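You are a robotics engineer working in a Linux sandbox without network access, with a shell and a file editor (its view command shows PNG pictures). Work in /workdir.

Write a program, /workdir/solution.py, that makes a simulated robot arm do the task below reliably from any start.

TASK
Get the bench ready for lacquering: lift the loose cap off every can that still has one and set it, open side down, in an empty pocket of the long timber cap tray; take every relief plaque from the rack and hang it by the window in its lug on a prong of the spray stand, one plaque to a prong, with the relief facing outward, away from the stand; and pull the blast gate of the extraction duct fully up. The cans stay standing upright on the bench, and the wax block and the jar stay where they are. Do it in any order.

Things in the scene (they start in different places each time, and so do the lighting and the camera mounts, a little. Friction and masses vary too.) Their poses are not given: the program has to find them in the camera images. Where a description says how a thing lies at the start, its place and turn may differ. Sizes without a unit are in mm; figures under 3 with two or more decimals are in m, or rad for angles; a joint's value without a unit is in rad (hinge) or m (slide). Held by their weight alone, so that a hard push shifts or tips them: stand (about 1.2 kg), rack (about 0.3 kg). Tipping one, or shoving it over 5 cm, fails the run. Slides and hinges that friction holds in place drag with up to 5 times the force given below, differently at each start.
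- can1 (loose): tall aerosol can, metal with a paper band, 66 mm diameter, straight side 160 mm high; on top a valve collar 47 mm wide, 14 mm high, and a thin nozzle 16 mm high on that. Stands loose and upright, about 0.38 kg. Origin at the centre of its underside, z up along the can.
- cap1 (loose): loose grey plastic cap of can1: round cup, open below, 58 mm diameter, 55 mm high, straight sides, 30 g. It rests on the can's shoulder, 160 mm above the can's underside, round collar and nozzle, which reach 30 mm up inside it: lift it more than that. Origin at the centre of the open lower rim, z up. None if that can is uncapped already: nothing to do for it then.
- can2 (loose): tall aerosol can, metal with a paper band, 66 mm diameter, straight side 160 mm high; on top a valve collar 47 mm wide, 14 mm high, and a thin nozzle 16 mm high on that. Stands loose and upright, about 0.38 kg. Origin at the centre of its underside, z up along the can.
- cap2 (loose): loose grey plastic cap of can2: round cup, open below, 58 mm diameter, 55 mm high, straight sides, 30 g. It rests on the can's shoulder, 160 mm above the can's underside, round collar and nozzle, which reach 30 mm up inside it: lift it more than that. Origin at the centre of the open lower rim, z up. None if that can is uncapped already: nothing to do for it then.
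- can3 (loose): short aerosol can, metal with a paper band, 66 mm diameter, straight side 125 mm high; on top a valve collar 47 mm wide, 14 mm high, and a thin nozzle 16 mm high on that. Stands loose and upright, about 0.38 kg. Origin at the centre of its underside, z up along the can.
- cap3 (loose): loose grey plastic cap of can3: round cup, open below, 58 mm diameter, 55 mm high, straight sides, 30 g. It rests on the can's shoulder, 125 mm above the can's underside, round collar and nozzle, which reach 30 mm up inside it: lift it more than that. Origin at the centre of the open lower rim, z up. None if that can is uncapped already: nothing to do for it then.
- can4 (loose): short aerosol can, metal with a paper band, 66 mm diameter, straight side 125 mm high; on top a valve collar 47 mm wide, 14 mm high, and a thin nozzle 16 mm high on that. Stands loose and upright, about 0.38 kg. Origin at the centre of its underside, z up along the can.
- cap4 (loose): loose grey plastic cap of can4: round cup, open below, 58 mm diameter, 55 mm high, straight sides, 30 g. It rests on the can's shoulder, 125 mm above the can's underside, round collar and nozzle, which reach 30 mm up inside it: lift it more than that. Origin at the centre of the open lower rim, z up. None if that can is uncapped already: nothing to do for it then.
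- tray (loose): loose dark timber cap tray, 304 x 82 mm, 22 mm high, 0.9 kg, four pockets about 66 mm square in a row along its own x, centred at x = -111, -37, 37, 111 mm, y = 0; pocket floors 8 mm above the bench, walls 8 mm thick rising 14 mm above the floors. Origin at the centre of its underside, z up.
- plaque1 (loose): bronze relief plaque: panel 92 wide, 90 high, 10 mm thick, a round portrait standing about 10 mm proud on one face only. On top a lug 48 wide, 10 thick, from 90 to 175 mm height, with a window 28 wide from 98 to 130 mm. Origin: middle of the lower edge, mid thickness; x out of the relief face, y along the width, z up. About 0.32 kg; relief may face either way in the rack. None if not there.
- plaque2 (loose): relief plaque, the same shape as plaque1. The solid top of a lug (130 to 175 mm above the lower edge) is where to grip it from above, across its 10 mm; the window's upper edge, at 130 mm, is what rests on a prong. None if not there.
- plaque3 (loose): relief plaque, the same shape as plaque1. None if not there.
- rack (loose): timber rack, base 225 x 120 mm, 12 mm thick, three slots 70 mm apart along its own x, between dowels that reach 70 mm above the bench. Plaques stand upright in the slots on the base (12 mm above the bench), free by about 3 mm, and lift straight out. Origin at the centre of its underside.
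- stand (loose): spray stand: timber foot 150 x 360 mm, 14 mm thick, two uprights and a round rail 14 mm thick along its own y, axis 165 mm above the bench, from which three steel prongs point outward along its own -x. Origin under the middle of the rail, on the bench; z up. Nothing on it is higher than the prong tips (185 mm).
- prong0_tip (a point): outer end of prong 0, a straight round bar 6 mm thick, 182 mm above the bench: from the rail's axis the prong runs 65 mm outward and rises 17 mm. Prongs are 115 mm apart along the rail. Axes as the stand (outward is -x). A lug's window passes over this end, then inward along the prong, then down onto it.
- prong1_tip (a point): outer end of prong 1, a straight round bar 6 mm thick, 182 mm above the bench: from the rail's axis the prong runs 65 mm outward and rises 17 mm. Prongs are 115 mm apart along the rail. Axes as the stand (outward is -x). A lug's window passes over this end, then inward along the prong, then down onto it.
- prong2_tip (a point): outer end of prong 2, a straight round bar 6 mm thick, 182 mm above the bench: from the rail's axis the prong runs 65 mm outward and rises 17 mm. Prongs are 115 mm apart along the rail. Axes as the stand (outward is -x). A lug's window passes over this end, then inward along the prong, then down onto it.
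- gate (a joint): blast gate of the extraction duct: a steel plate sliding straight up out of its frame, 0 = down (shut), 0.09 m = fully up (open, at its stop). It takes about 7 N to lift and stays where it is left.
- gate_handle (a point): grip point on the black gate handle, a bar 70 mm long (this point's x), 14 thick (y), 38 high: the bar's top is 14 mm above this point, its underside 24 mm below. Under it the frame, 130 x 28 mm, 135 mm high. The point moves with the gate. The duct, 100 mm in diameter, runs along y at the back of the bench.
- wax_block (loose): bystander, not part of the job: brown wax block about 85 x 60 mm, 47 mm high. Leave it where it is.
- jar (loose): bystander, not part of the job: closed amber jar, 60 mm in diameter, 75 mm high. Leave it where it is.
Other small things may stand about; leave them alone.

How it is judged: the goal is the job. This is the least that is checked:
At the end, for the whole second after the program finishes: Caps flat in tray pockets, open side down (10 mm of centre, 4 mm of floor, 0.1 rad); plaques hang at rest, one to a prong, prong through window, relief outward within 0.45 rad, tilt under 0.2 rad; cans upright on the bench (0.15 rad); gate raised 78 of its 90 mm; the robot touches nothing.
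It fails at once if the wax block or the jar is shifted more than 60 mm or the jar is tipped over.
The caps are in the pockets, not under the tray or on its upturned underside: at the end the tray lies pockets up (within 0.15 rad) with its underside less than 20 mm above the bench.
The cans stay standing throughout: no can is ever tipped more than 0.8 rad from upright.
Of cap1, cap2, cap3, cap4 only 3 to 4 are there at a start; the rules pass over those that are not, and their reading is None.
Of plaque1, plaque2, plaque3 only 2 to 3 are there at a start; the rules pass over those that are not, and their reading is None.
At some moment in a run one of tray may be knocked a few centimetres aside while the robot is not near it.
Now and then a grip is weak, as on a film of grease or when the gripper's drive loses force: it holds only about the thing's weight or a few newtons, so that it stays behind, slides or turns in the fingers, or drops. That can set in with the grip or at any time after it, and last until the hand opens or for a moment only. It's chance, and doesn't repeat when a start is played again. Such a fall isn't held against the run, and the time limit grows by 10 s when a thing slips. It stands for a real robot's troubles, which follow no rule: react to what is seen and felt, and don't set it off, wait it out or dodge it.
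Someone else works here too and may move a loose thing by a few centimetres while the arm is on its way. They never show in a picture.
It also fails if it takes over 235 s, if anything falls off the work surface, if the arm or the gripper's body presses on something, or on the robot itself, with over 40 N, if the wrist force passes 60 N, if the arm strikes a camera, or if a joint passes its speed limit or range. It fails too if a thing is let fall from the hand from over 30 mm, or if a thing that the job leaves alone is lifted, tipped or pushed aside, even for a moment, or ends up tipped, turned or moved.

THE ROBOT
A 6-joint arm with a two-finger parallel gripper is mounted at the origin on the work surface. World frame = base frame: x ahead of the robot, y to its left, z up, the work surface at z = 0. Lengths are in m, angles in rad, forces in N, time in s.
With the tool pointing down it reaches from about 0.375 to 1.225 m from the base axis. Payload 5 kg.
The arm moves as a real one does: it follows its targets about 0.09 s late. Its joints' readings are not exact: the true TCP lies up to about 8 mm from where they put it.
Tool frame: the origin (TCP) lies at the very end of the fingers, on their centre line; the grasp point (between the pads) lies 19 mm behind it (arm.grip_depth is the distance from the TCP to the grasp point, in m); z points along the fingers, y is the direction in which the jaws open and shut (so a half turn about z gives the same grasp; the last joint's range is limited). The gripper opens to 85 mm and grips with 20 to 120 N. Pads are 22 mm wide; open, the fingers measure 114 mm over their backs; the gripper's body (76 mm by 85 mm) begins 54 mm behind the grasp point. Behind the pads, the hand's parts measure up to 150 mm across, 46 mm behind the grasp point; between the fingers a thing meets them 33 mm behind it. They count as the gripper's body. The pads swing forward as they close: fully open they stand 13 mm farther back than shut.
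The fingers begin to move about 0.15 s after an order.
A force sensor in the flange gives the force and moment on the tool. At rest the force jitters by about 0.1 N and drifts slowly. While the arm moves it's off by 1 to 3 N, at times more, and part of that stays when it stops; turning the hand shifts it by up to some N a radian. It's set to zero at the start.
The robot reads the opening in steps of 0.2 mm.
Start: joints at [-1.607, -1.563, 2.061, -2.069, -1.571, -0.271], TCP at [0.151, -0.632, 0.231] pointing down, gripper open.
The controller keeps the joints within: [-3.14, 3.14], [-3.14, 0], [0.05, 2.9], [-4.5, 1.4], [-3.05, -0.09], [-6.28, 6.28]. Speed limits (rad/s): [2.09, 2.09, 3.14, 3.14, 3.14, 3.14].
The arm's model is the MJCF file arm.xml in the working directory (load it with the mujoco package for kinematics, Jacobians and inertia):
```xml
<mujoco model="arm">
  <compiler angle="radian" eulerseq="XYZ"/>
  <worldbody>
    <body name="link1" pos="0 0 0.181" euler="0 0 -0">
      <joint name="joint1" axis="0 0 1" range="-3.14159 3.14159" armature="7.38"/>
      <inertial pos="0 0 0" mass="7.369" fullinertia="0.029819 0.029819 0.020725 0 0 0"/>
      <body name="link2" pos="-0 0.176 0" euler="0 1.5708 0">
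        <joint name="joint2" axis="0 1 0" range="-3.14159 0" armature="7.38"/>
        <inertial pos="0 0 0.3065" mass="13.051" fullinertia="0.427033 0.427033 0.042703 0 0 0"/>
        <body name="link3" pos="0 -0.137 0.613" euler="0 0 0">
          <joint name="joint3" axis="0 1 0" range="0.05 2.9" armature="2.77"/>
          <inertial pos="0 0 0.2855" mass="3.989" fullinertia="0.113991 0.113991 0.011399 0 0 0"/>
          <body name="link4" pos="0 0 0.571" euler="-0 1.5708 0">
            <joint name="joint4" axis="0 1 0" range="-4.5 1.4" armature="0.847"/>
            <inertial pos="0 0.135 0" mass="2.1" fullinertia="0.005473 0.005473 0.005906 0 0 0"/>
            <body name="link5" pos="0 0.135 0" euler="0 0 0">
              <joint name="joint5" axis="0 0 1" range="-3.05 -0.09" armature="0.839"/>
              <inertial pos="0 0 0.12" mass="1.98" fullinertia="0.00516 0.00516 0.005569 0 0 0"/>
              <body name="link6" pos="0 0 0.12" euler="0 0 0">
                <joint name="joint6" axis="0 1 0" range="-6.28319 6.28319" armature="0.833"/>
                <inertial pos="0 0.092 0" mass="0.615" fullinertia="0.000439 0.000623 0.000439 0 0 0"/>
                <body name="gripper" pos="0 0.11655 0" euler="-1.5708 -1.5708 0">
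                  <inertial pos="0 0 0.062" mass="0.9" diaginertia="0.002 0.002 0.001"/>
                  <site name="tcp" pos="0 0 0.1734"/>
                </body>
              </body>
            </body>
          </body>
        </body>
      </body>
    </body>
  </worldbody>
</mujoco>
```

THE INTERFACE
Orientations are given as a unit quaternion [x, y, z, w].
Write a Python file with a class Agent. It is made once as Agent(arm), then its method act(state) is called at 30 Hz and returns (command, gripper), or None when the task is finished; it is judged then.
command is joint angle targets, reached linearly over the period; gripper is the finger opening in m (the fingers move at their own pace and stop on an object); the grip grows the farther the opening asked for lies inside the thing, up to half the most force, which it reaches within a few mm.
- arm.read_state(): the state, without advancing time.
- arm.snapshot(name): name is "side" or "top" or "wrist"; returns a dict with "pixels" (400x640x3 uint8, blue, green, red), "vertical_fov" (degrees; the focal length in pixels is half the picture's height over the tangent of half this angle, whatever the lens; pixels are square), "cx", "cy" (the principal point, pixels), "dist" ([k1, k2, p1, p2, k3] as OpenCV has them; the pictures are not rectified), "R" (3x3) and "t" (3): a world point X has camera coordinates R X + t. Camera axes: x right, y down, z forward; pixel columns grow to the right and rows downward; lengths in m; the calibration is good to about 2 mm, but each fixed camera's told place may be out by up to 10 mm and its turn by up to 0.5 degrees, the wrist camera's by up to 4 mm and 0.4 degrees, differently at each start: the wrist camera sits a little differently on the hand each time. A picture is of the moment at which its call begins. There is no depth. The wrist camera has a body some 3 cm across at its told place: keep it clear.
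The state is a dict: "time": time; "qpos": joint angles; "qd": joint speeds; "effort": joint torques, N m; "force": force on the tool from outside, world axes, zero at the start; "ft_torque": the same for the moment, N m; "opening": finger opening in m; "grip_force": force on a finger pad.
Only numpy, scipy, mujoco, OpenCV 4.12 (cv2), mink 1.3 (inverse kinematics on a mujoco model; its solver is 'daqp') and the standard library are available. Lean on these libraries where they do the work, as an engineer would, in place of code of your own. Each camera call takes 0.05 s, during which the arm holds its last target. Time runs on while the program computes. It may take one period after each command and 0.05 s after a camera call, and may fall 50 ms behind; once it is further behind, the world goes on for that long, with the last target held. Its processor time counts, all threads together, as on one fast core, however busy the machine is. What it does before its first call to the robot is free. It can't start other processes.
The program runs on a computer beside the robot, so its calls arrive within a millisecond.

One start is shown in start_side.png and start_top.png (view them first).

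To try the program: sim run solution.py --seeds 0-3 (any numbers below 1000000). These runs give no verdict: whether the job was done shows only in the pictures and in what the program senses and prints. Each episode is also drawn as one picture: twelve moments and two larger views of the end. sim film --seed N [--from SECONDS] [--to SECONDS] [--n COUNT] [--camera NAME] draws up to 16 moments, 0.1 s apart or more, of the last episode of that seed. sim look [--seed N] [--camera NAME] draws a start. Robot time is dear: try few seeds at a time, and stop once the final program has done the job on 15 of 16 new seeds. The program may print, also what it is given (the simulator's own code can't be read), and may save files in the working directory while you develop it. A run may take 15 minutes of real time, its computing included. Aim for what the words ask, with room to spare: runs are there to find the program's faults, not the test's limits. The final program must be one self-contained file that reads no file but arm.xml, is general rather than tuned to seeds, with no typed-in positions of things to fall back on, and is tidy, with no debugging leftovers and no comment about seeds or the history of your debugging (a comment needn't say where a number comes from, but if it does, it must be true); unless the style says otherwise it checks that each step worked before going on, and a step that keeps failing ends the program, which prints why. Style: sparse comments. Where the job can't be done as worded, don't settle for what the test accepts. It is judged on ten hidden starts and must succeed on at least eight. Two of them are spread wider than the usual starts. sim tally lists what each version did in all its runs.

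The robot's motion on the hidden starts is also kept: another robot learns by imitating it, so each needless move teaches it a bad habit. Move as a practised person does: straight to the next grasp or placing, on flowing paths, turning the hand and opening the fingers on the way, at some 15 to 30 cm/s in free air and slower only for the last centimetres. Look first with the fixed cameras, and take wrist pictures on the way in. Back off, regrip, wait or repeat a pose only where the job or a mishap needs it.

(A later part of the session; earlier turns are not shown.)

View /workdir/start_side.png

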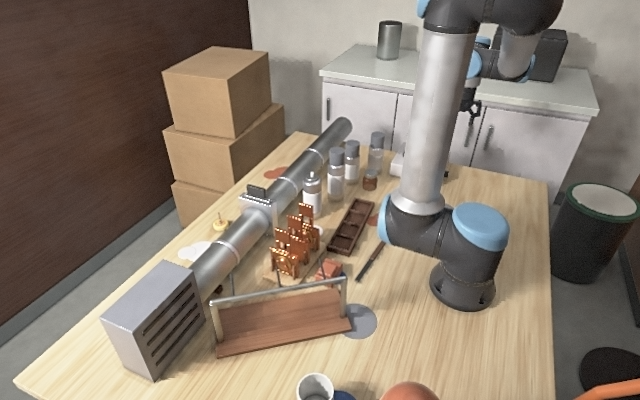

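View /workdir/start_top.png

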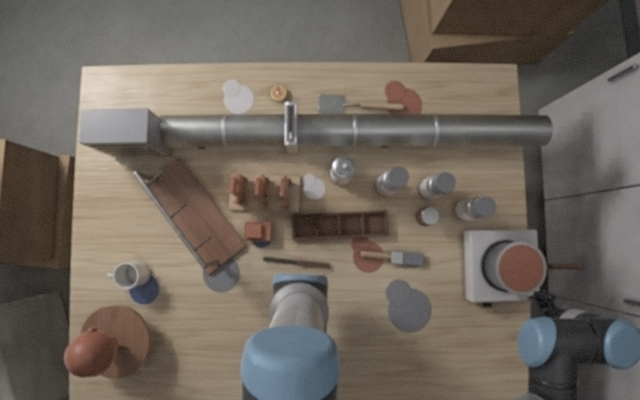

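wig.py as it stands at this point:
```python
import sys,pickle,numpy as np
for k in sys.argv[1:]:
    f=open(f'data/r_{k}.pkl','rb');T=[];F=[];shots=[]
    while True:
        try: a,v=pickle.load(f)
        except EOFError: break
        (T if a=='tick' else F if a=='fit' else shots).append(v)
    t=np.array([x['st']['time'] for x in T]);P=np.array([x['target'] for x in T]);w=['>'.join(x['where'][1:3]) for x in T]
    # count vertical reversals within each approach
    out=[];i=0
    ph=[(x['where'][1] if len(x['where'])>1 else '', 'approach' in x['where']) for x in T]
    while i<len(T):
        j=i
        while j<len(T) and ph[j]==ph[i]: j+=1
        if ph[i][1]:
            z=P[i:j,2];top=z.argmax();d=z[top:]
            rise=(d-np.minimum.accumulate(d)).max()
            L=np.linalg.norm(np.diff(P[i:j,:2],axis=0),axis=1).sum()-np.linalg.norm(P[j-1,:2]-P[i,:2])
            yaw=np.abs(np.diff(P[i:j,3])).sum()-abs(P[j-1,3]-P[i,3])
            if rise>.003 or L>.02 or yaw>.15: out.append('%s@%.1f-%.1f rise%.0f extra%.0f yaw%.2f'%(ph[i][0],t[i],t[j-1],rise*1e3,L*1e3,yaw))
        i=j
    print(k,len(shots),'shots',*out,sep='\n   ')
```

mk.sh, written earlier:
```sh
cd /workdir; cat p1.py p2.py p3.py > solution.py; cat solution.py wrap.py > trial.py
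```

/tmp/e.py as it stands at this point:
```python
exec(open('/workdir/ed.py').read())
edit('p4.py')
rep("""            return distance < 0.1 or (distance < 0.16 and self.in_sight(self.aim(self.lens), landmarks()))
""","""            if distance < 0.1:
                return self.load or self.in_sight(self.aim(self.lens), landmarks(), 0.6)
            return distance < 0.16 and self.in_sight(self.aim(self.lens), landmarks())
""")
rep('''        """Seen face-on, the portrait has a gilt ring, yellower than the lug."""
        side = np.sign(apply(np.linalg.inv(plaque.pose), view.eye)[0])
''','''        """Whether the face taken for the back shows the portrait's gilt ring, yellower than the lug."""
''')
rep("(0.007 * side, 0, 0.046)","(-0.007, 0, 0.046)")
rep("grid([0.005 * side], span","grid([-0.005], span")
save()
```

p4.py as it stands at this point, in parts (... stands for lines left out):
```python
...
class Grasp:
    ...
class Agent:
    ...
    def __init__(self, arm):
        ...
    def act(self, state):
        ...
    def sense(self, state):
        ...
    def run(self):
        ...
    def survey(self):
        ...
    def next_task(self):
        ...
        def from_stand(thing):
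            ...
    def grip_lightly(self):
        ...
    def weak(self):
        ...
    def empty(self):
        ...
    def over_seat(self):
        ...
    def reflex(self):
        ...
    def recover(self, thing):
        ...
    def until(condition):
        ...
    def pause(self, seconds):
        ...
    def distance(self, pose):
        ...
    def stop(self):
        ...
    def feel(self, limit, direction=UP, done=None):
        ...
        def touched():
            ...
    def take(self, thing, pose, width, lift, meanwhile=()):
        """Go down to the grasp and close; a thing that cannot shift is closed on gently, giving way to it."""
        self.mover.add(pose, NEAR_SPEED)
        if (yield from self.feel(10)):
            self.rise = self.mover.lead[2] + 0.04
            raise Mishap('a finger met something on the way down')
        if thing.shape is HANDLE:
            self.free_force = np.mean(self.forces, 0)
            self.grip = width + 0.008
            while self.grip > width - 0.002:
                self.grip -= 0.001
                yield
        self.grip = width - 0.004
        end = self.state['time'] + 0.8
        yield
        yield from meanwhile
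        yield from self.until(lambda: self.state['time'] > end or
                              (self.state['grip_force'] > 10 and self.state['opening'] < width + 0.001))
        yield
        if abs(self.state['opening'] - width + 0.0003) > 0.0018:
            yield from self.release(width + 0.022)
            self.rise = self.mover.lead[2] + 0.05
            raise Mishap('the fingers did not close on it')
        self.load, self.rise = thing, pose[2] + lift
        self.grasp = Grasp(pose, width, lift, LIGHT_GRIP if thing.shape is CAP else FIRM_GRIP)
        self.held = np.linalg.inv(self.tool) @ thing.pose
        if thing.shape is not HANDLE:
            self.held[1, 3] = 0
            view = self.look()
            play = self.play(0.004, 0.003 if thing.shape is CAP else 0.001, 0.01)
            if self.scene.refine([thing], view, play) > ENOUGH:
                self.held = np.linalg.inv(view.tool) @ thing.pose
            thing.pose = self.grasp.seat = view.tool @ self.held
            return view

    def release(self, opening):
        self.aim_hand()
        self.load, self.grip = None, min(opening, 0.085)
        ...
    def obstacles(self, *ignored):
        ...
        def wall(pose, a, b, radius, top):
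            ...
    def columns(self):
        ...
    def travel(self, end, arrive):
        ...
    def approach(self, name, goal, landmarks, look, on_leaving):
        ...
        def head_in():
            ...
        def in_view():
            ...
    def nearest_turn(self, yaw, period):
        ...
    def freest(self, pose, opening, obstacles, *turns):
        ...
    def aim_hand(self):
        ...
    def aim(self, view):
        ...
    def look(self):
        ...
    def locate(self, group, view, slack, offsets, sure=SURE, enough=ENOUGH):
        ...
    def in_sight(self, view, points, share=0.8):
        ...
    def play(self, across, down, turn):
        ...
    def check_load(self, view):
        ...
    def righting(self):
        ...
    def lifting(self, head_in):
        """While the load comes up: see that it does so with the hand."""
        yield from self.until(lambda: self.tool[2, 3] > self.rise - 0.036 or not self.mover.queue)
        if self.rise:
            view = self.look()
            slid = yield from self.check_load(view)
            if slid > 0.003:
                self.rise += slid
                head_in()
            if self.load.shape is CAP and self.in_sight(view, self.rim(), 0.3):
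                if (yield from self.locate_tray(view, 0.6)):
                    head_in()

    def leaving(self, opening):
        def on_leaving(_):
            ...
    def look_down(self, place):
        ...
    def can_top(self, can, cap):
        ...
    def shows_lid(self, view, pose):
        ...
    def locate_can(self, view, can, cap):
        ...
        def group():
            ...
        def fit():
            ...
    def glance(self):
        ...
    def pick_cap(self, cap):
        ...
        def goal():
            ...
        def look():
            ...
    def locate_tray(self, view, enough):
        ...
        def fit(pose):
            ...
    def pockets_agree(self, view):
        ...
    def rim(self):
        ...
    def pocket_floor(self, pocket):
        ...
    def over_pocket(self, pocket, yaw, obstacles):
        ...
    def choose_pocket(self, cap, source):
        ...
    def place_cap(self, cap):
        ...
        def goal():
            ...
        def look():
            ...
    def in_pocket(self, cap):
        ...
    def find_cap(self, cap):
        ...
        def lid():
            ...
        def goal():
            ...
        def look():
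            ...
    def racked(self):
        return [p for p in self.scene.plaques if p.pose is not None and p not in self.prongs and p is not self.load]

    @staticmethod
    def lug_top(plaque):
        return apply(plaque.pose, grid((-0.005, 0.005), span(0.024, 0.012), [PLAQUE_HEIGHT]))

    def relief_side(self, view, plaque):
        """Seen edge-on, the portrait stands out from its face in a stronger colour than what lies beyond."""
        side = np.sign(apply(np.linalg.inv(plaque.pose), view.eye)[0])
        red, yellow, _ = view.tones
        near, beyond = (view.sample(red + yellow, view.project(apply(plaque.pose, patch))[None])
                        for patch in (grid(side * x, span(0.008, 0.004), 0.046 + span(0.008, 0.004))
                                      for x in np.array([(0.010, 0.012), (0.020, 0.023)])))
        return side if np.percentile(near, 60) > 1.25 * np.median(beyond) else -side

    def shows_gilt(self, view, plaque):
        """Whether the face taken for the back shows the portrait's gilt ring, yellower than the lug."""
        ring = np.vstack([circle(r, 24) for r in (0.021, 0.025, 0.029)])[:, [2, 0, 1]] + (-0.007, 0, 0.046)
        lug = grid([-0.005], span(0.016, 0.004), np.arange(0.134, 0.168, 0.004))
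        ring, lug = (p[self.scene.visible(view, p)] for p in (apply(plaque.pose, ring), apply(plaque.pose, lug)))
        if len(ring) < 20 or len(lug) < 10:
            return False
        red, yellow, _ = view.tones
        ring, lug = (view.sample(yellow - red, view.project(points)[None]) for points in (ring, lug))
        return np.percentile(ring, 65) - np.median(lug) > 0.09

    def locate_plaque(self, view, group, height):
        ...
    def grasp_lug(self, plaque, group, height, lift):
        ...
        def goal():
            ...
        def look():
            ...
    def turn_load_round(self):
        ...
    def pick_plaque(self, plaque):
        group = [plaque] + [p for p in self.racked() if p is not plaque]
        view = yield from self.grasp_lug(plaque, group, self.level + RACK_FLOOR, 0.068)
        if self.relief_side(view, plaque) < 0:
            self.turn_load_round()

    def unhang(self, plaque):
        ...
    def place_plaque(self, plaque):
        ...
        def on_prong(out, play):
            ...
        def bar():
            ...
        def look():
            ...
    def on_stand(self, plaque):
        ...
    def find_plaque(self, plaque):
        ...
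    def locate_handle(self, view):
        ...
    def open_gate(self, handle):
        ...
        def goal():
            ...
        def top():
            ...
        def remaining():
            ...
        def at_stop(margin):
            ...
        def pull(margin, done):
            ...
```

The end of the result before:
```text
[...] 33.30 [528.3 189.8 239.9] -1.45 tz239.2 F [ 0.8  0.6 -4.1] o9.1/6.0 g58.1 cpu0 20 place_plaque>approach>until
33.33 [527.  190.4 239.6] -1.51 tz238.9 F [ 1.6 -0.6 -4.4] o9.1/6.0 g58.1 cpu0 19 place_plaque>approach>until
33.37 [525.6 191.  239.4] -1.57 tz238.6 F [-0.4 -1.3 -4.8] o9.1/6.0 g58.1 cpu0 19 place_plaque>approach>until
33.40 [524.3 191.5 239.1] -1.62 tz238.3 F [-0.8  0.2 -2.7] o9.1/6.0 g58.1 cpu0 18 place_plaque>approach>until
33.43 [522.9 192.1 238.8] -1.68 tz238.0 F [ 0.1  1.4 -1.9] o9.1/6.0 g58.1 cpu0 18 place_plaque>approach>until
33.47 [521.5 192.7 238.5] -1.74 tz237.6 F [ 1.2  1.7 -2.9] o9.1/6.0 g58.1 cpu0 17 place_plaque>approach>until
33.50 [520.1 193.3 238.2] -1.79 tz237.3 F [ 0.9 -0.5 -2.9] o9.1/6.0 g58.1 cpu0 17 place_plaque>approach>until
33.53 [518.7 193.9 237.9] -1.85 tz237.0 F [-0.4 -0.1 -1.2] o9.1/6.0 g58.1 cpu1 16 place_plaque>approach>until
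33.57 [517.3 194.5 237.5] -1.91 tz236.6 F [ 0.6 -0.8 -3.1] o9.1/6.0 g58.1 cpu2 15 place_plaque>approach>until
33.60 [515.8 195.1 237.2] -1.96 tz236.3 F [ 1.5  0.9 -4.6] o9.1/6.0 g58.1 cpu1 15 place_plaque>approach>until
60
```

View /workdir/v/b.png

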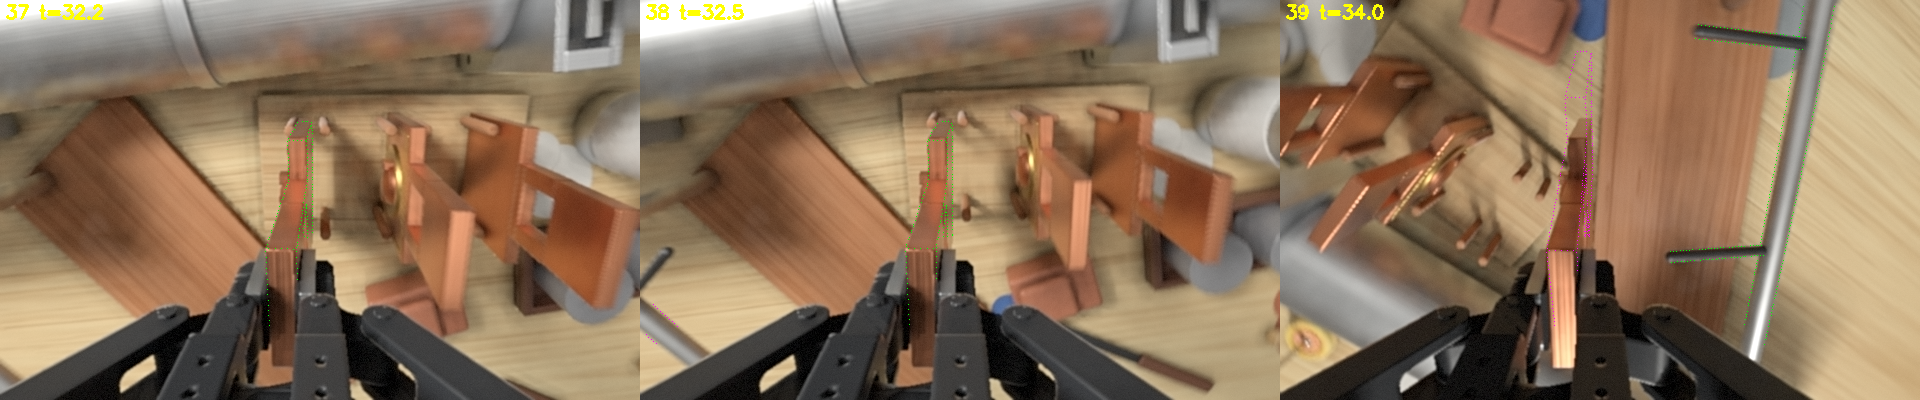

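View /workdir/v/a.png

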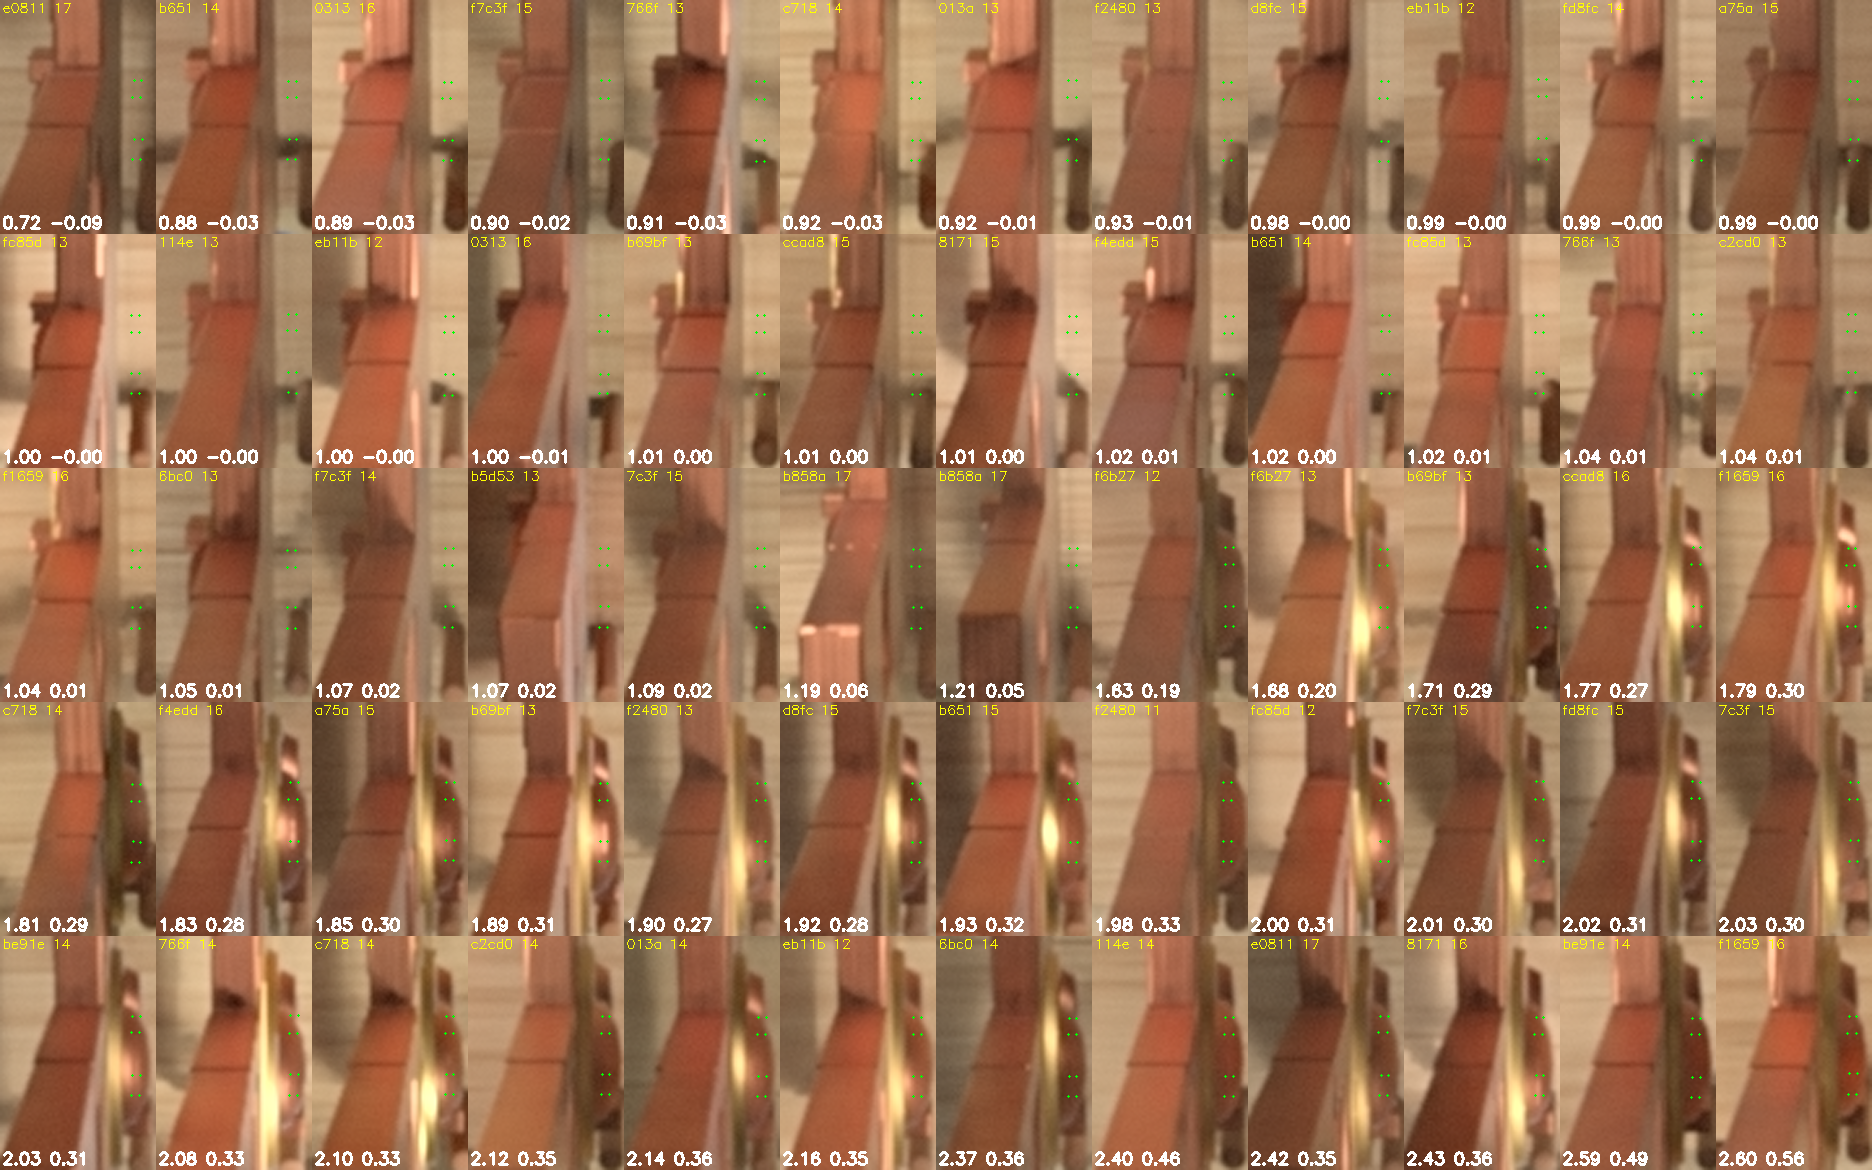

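```bash
cd /workdir && cat >> ed.py <<'EOF'
    i=s.index(a); j=s.index(b,i); s=s[:i]+new+s[j:]
EOF
cat > /tmp/e.py <<'EOF'
exec(open('/workdir/ed.py').read())
edit('p4.py')
cut("    def relief_side(self","    def shows_gilt",'''    def relief_side(self, view):
        """Seen edge-on, the load's portrait stands out from its face in a stronger colour than what lies beyond."""
        plaque = self.load
        plaque.pose = view.tool @ self.held
        self.scene.refine([plaque], view, self.play(0.002, 0.001, 0.01), (3, 2, 2))
        side = np.sign(apply(np.linalg.inv(plaque.pose), view.eye)[0])
        red, yellow, _ = view.tones
        near, beyond = (view.sample(red + yellow, view.project(apply(plaque.pose, patch))[None])
                        for patch in (grid(side * x, span(0.008, 0.004), 0.046 + span(0.008, 0.004))
                                      for x in np.array([(0.010, 0.012), (0.020, 0.023)])))
        return side if np.percentile(near, 60) > 1.35 * np.median(beyond) else -side

''')
rep("self.relief_side(view, plaque) < 0","self.relief_side(view) < 0")
rep("""            view = self.look()
            slid = yield from self.check_load(view)
            if slid > 0.003:
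                self.rise += slid
                head_in()
""","""            view = self.look()
            over_rack = self.load.shape is PLAQUE and self.grasp.lift and self.over_seat()
            slid = yield from self.check_load(view)
            if slid > 0.003:
                self.rise += slid
                head_in()
            elif over_rack and self.relief_side(view) < 0:
                self.turn_load_round()
                head_in()
""")
rep('''"""While the load comes up: see that it does so with the hand."""''','''"""While the load comes up: see that it does so with the hand, and which way it faces."""''')
save()
EOF
python /tmp/e.py && sh mk.sh && cat > inj.py <<'EOF'

_A2=Agent
class Agent(_A2):
    n=0
    def relief_side(s,v):
        r=super().relief_side(v);s.n+=1;print('side',r,round(s.tool[2,3],3))
        return -r if s.n in(1,3) else r
EOF
cat trial.py inj.py > trial2.py; sim run trial2.py --seeds 30; python wig.py c718
```

```text
seed 30: ran (60.75 s, 1.53 s of it while the program computed)
  peaks (forces smoothed over 0.04 s; joint_speed as a share of its limit): {'wrist_N': 21.73, 'joint_speed': 0.56}
  printed:
    log c718
     32.17 side 1.0 0.162
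     32.77 side -1.0 0.21
     40.00 side 1.0 0.161
     40.57 side -1.0 0.207
     48.70 side -1.0 0.161
     49.30 side 1.0 0.21
     59.45 Done
seed 30 drawn, picture: /workdir/pics/film_103_30.png
1 run
c718
   61
   shots
   place_plaque@32.2-35.3 rise0 extra24 yaw0.03
```

```bash
cd /workdir && awk 'length>120{print FNR}' solution.py; md5sum solution.py; sim run solution.py --seeds 34-41
```

```text
67ef00055082cba50323c587193a6df0  solution.py
seed 34: ran (54.59 s, 3.92 s of it while the program computed)
  peaks (forces smoothed over 0.04 s; joint_speed as a share of its limit): {'wrist_N': 24.2, 'joint_speed': 0.6}
  printed:
    Done
seed 35: ran (45.03 s, 3.52 s of it while the program computed)
  peaks (forces smoothed over 0.04 s; joint_speed as a share of its limit): {'wrist_N': 17.72, 'joint_speed': 0.6}; upsets: ['tray was moved 22 mm at 7.6 s']
  printed:
    Done
seed 36: ran (55.31 s, 3.64 s of it while the program computed)
  peaks (forces smoothed over 0.04 s; joint_speed as a share of its limit): {'wrist_N': 20.62, 'joint_speed': 0.57}; upsets: ['tray knocked at 49.2 s']
  printed:
    Trying to hang a plaque: the grip went weak
    Done
seed 37: ran (10.63 s, 4.2 s of it while the program computed)
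  peaks (forces smoothed over 0.04 s; joint_speed as a share of its limit): {'wrist_N': 8.53, 'joint_speed': 0.21}
  printed:
    Trying to set a cap in the tray: it slipped from the fingers
    Stopped: a cap has fallen and is not to be seen standing on its rim
seed 38: ran (56.88 s, 3.54 s of it while the program computed)
  peaks (forces smoothed over 0.04 s; joint_speed as a share of its limit): {'wrist_N': 21.31, 'joint_speed': 0.6}; upsets: ['tray was moved 34 mm at 7.8 s']
  printed:
    Done
seed 39: ran (48.1 s, 3.83 s of it while the program computed)
  peaks (forces smoothed over 0.04 s; joint_speed as a share of its limit): {'wrist_N': 18.8, 'joint_speed': 0.6}
  printed:
    Done
seed 40: ran (53.4 s, 3.72 s of it while the program computed)
  peaks (forces smoothed over 0.04 s; joint_speed as a share of its limit): {'wrist_N': 21.26, 'joint_speed': 0.64}; upsets: ['tray knocked at 28.5 s']
  printed:
    Done
seed 41: ran (73.98 s, 4.0 s of it while the program computed)
  peaks (forces smoothed over 0.04 s; joint_speed as a share of its limit): {'wrist_N': 8.97, 'joint_speed': 0.46}; upsets: ['tray was moved 15 mm at 5.4 s']
  printed:
    Trying to take a cap: the can is not where it was seen
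    Trying to take a cap: the can is not where it was seen
    Trying to take a cap: the can is not where it was seen
    Trying to take a cap: the can is not where it was seen
    Trying to take a cap: the can is not where it was seen
    Trying to take a cap: the can is not where it was seen
    Trying to take a cap: the can is not where it was seen
    Stopped: could not take a cap: the can is not where it was seen
seed 34 drawn, picture: /workdir/pics/film_111_34.png
seed 35 drawn, picture: /workdir/pics/film_111_35.png
seed 36 drawn, picture: /workdir/pics/film_111_36.png
seed 37 drawn, picture: /workdir/pics/film_111_37.png
seed 38 drawn, picture: /workdir/pics/film_111_38.png
seed 39 drawn, picture: /workdir/pics/film_111_39.png
seed 40 drawn, picture: /workdir/pics/film_111_40.png
seed 41 drawn, picture: /workdir/pics/film_111_41.png
8 run
```

View /workdir/pics/film_111_37.png

View /workdir/pics/film_111_41.png

```bash
cd /workdir && sim film --seed 37 --from 6.5 --to 9.5 --n 16 --camera wrist; sim film --seed 37 --from 6.5 --to 9.5 --n 16 --camera side; sim tally | tail -1
```

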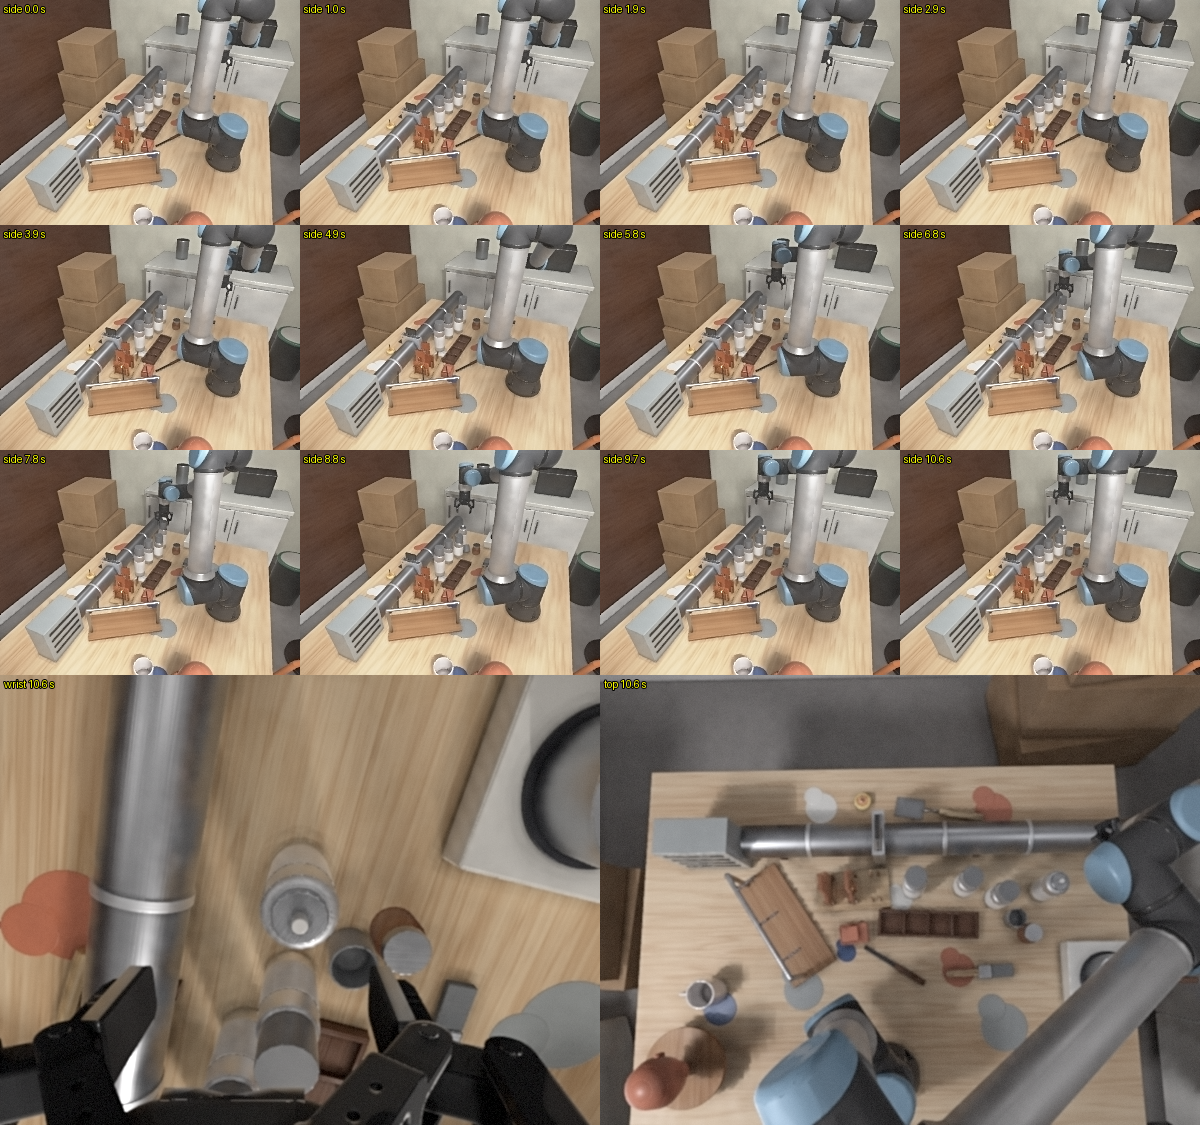

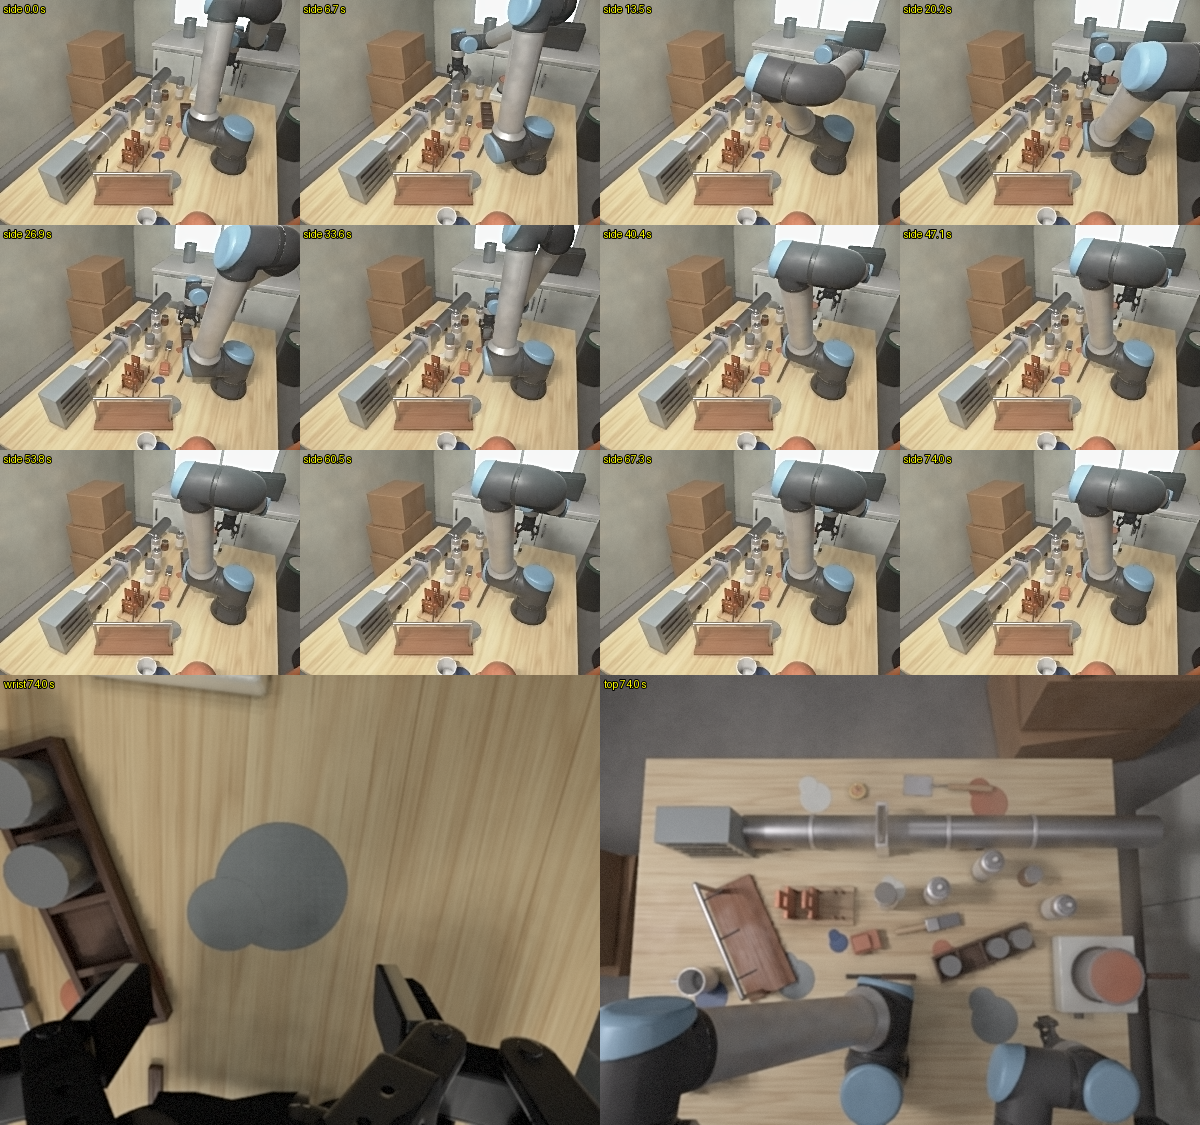

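```text
picture: /workdir/pics/part_26_37.png
picture: /workdir/pics/part_27_37.png
version 19, solution.py as it stands: 8 runs, on seeds 34-41; peak wrist force 24 N, highest fall 124 mm, largest shift of a thing to be left alone 2 mm
```

View /workdir/pics/part_26_37.png

```bash
cd /workdir && cat t27.py; cat grab2.py; cat weak.py; cat grips.py
```

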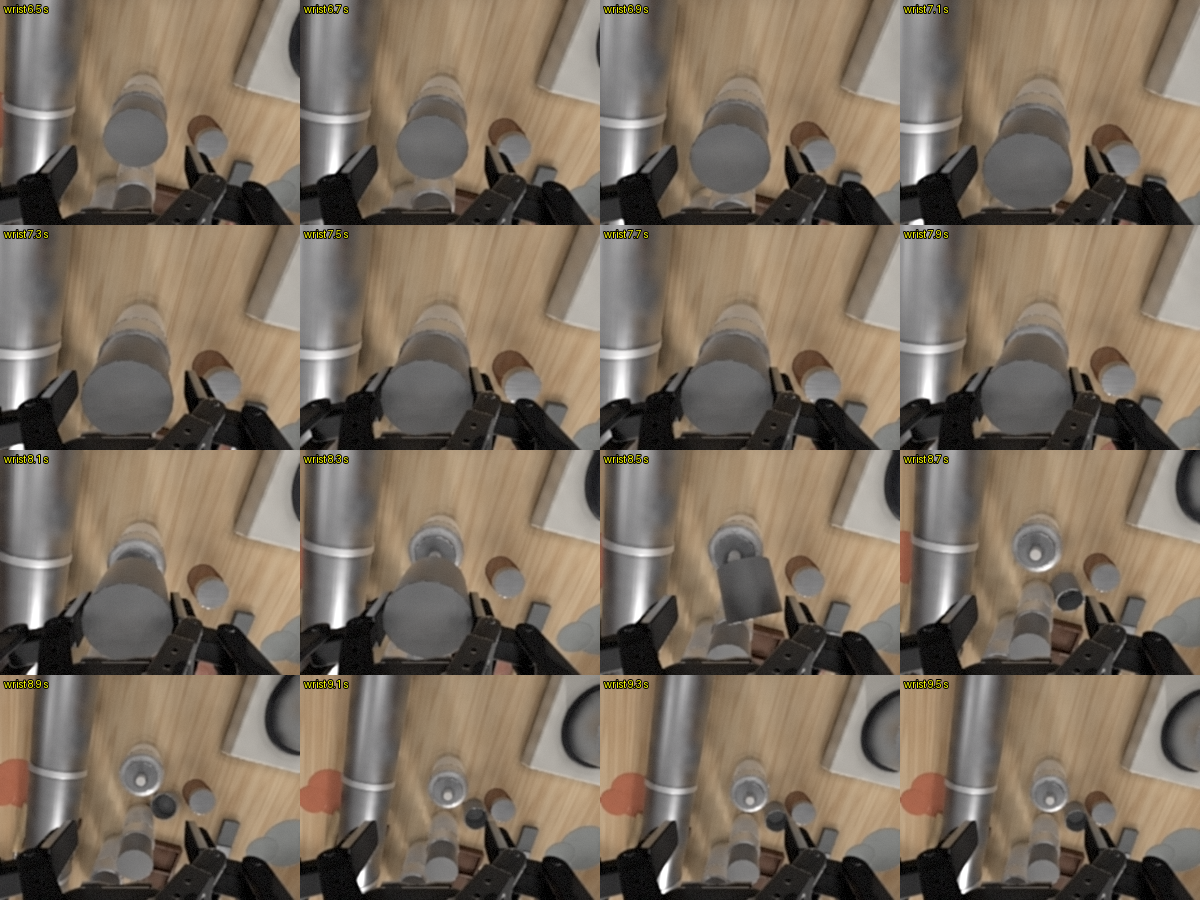

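```text
from dev import *
from solution import *
import sys
from multiprocessing import Pool
def allstarts():
    D=[(f's{i}',d) for i,d in enumerate(starts())]+[(f[7:11],pickle.load(open(f,'rb'))) for f in sorted(glob.glob('data/g_*.pkl'))]
    for k in ('fa584','eb11b','f2480','e0811','f7c3f','fd8fc'):
        o=load(k);D.append((k,dict(top=o['shot'][0]['shot'],side=o['shot'][1]['shot'],wrist=o['shot'][2]['shot'],st=o['shot'][0]['st'])))
    return D
def one(a):
    k,d=a;t=time.process_time();sc=Scene();sc.upper_arm.pose=link2(d['st']['qpos']);top,side=View(d['top']),View(d['side']);S=Survey(sc,top,side)
    try: S.everything()
    except Failure as e: print(k,e)
    t=time.process_time()-t;txt=''
    txt=''
    im=cv2.resize(top.pixels,None,fx=1.5,fy=1.5,interpolation=cv2.INTER_CUBIC);im=np.uint8(np.clip(im*(170/np.percentile(im,80)),0,255));draw(sc,top,[*sc.plaques,sc.tray,sc.rail,sc.handle],k=1.5,im=im)
    for c,cap in zip(sc.cans,sc.caps):
        if c.pose is not None: cv2.circle(im,tuple((top.project(c.position+(.055 if cap.pose is not None else .02)*UP)*1.5).astype(int)),4,(0,0,255) if cap.pose is not None else (255,0,0),-1)
    if sc.jar.pose is not None: cv2.circle(im,tuple((top.project(sc.jar.position+.075*UP)*1.5).astype(int)),3,(0,255,255),-1)
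    im=im[170:450,170:810].copy();im=cv2.resize(im,None,fx=.75,fy=.75,interpolation=cv2.INTER_AREA);cv2.putText(im,k,(3,205),0,.6,(255,255,255),2)
    return '%s %.1fs %d %s wc%.2f'%(k,t,sum(p.pose is not None for p in sc.plaques),txt,wrist_correction(View(d['wrist']),fk(d['st']['qpos']),d['st']['opening'])[1]),im
if __name__=='__main__':
    R=Pool(6).map(one,allstarts())
    for t,_ in R: print(t)
    I=[r[1] for r in R]
    for i,n in enumerate('ab'): sheet(I[28*i:28*i+28],4,f'v/{n}.png')
import pickle,hashlib
class Agent:
    def __init__(s,arm): s.arm=arm
    def act(s,st):
        d={n:s.arm.snapshot(n) for n in ('top','side','wrist')};d['st']=st
        k=hashlib.md5(d['top']['R'].tobytes()).hexdigest()[:4];pickle.dump(d,open(f'data/g_{k}.pkl','wb'));print(k)
from dev import *
import sys
for k in sys.argv[1:]:
    o=load(k);T=o['tick'];seg=[];n=0
    for x in T+[None]:
        if x is not None and x['st']['grip_force']>.01 and (seg or x['st']['grip_force']>30): seg.append(x)
        elif seg:
            while seg and seg[-1]['grip']>seg[-1]['st']['opening']+.004: seg.pop()
            f=np.array([s['st']['grip_force'] for s in seg]);n+=len(seg)>3
            if len(seg)>3:
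                w=np.flatnonzero(f<(15.5 if seg[0]['st']['opening']>.05 else 45));w=w[w>2]
                if len(w):
                    i=w[0];d=fk(seg[i]['st']['qpos'])[:3,3]-fk(seg[0]['st']['qpos'])[:3,3]
                    print(k,'t%.1f'%seg[0]['st']['time'],'o%.0f'%(seg[2]['st']['opening']*1000),'after %.2f'%(seg[i]['st']['time']-seg[0]['st']['time']),(d*1000).round(),' '.join('%.0f'%v for v in f[max(0,i-4):i+26]))
            seg=[]
    print(k,n,'grips')
from dev import *
import sys
for k in sys.argv[1:]:
    o=load(k);T=o['tick'];seg=[]
    for x in T+[None]:
        if x is not None and x['st']['grip_force']>.5 and 'release' not in x['where']: seg.append(x)
        elif seg:
            f=np.array([s['st']['grip_force'] for s in seg])
            if len(seg)>4: print(k,'t%.1f-%.1f'%(seg[0]['st']['time'],seg[-1]['st']['time']),'o%.0f'%(seg[2]['st']['opening']*1000),'WEAK' if f[3:].min()<14 else '    ',' '.join('%.0f'%v for v in f[::max(1,len(f)//22)]))
            seg=[]
```

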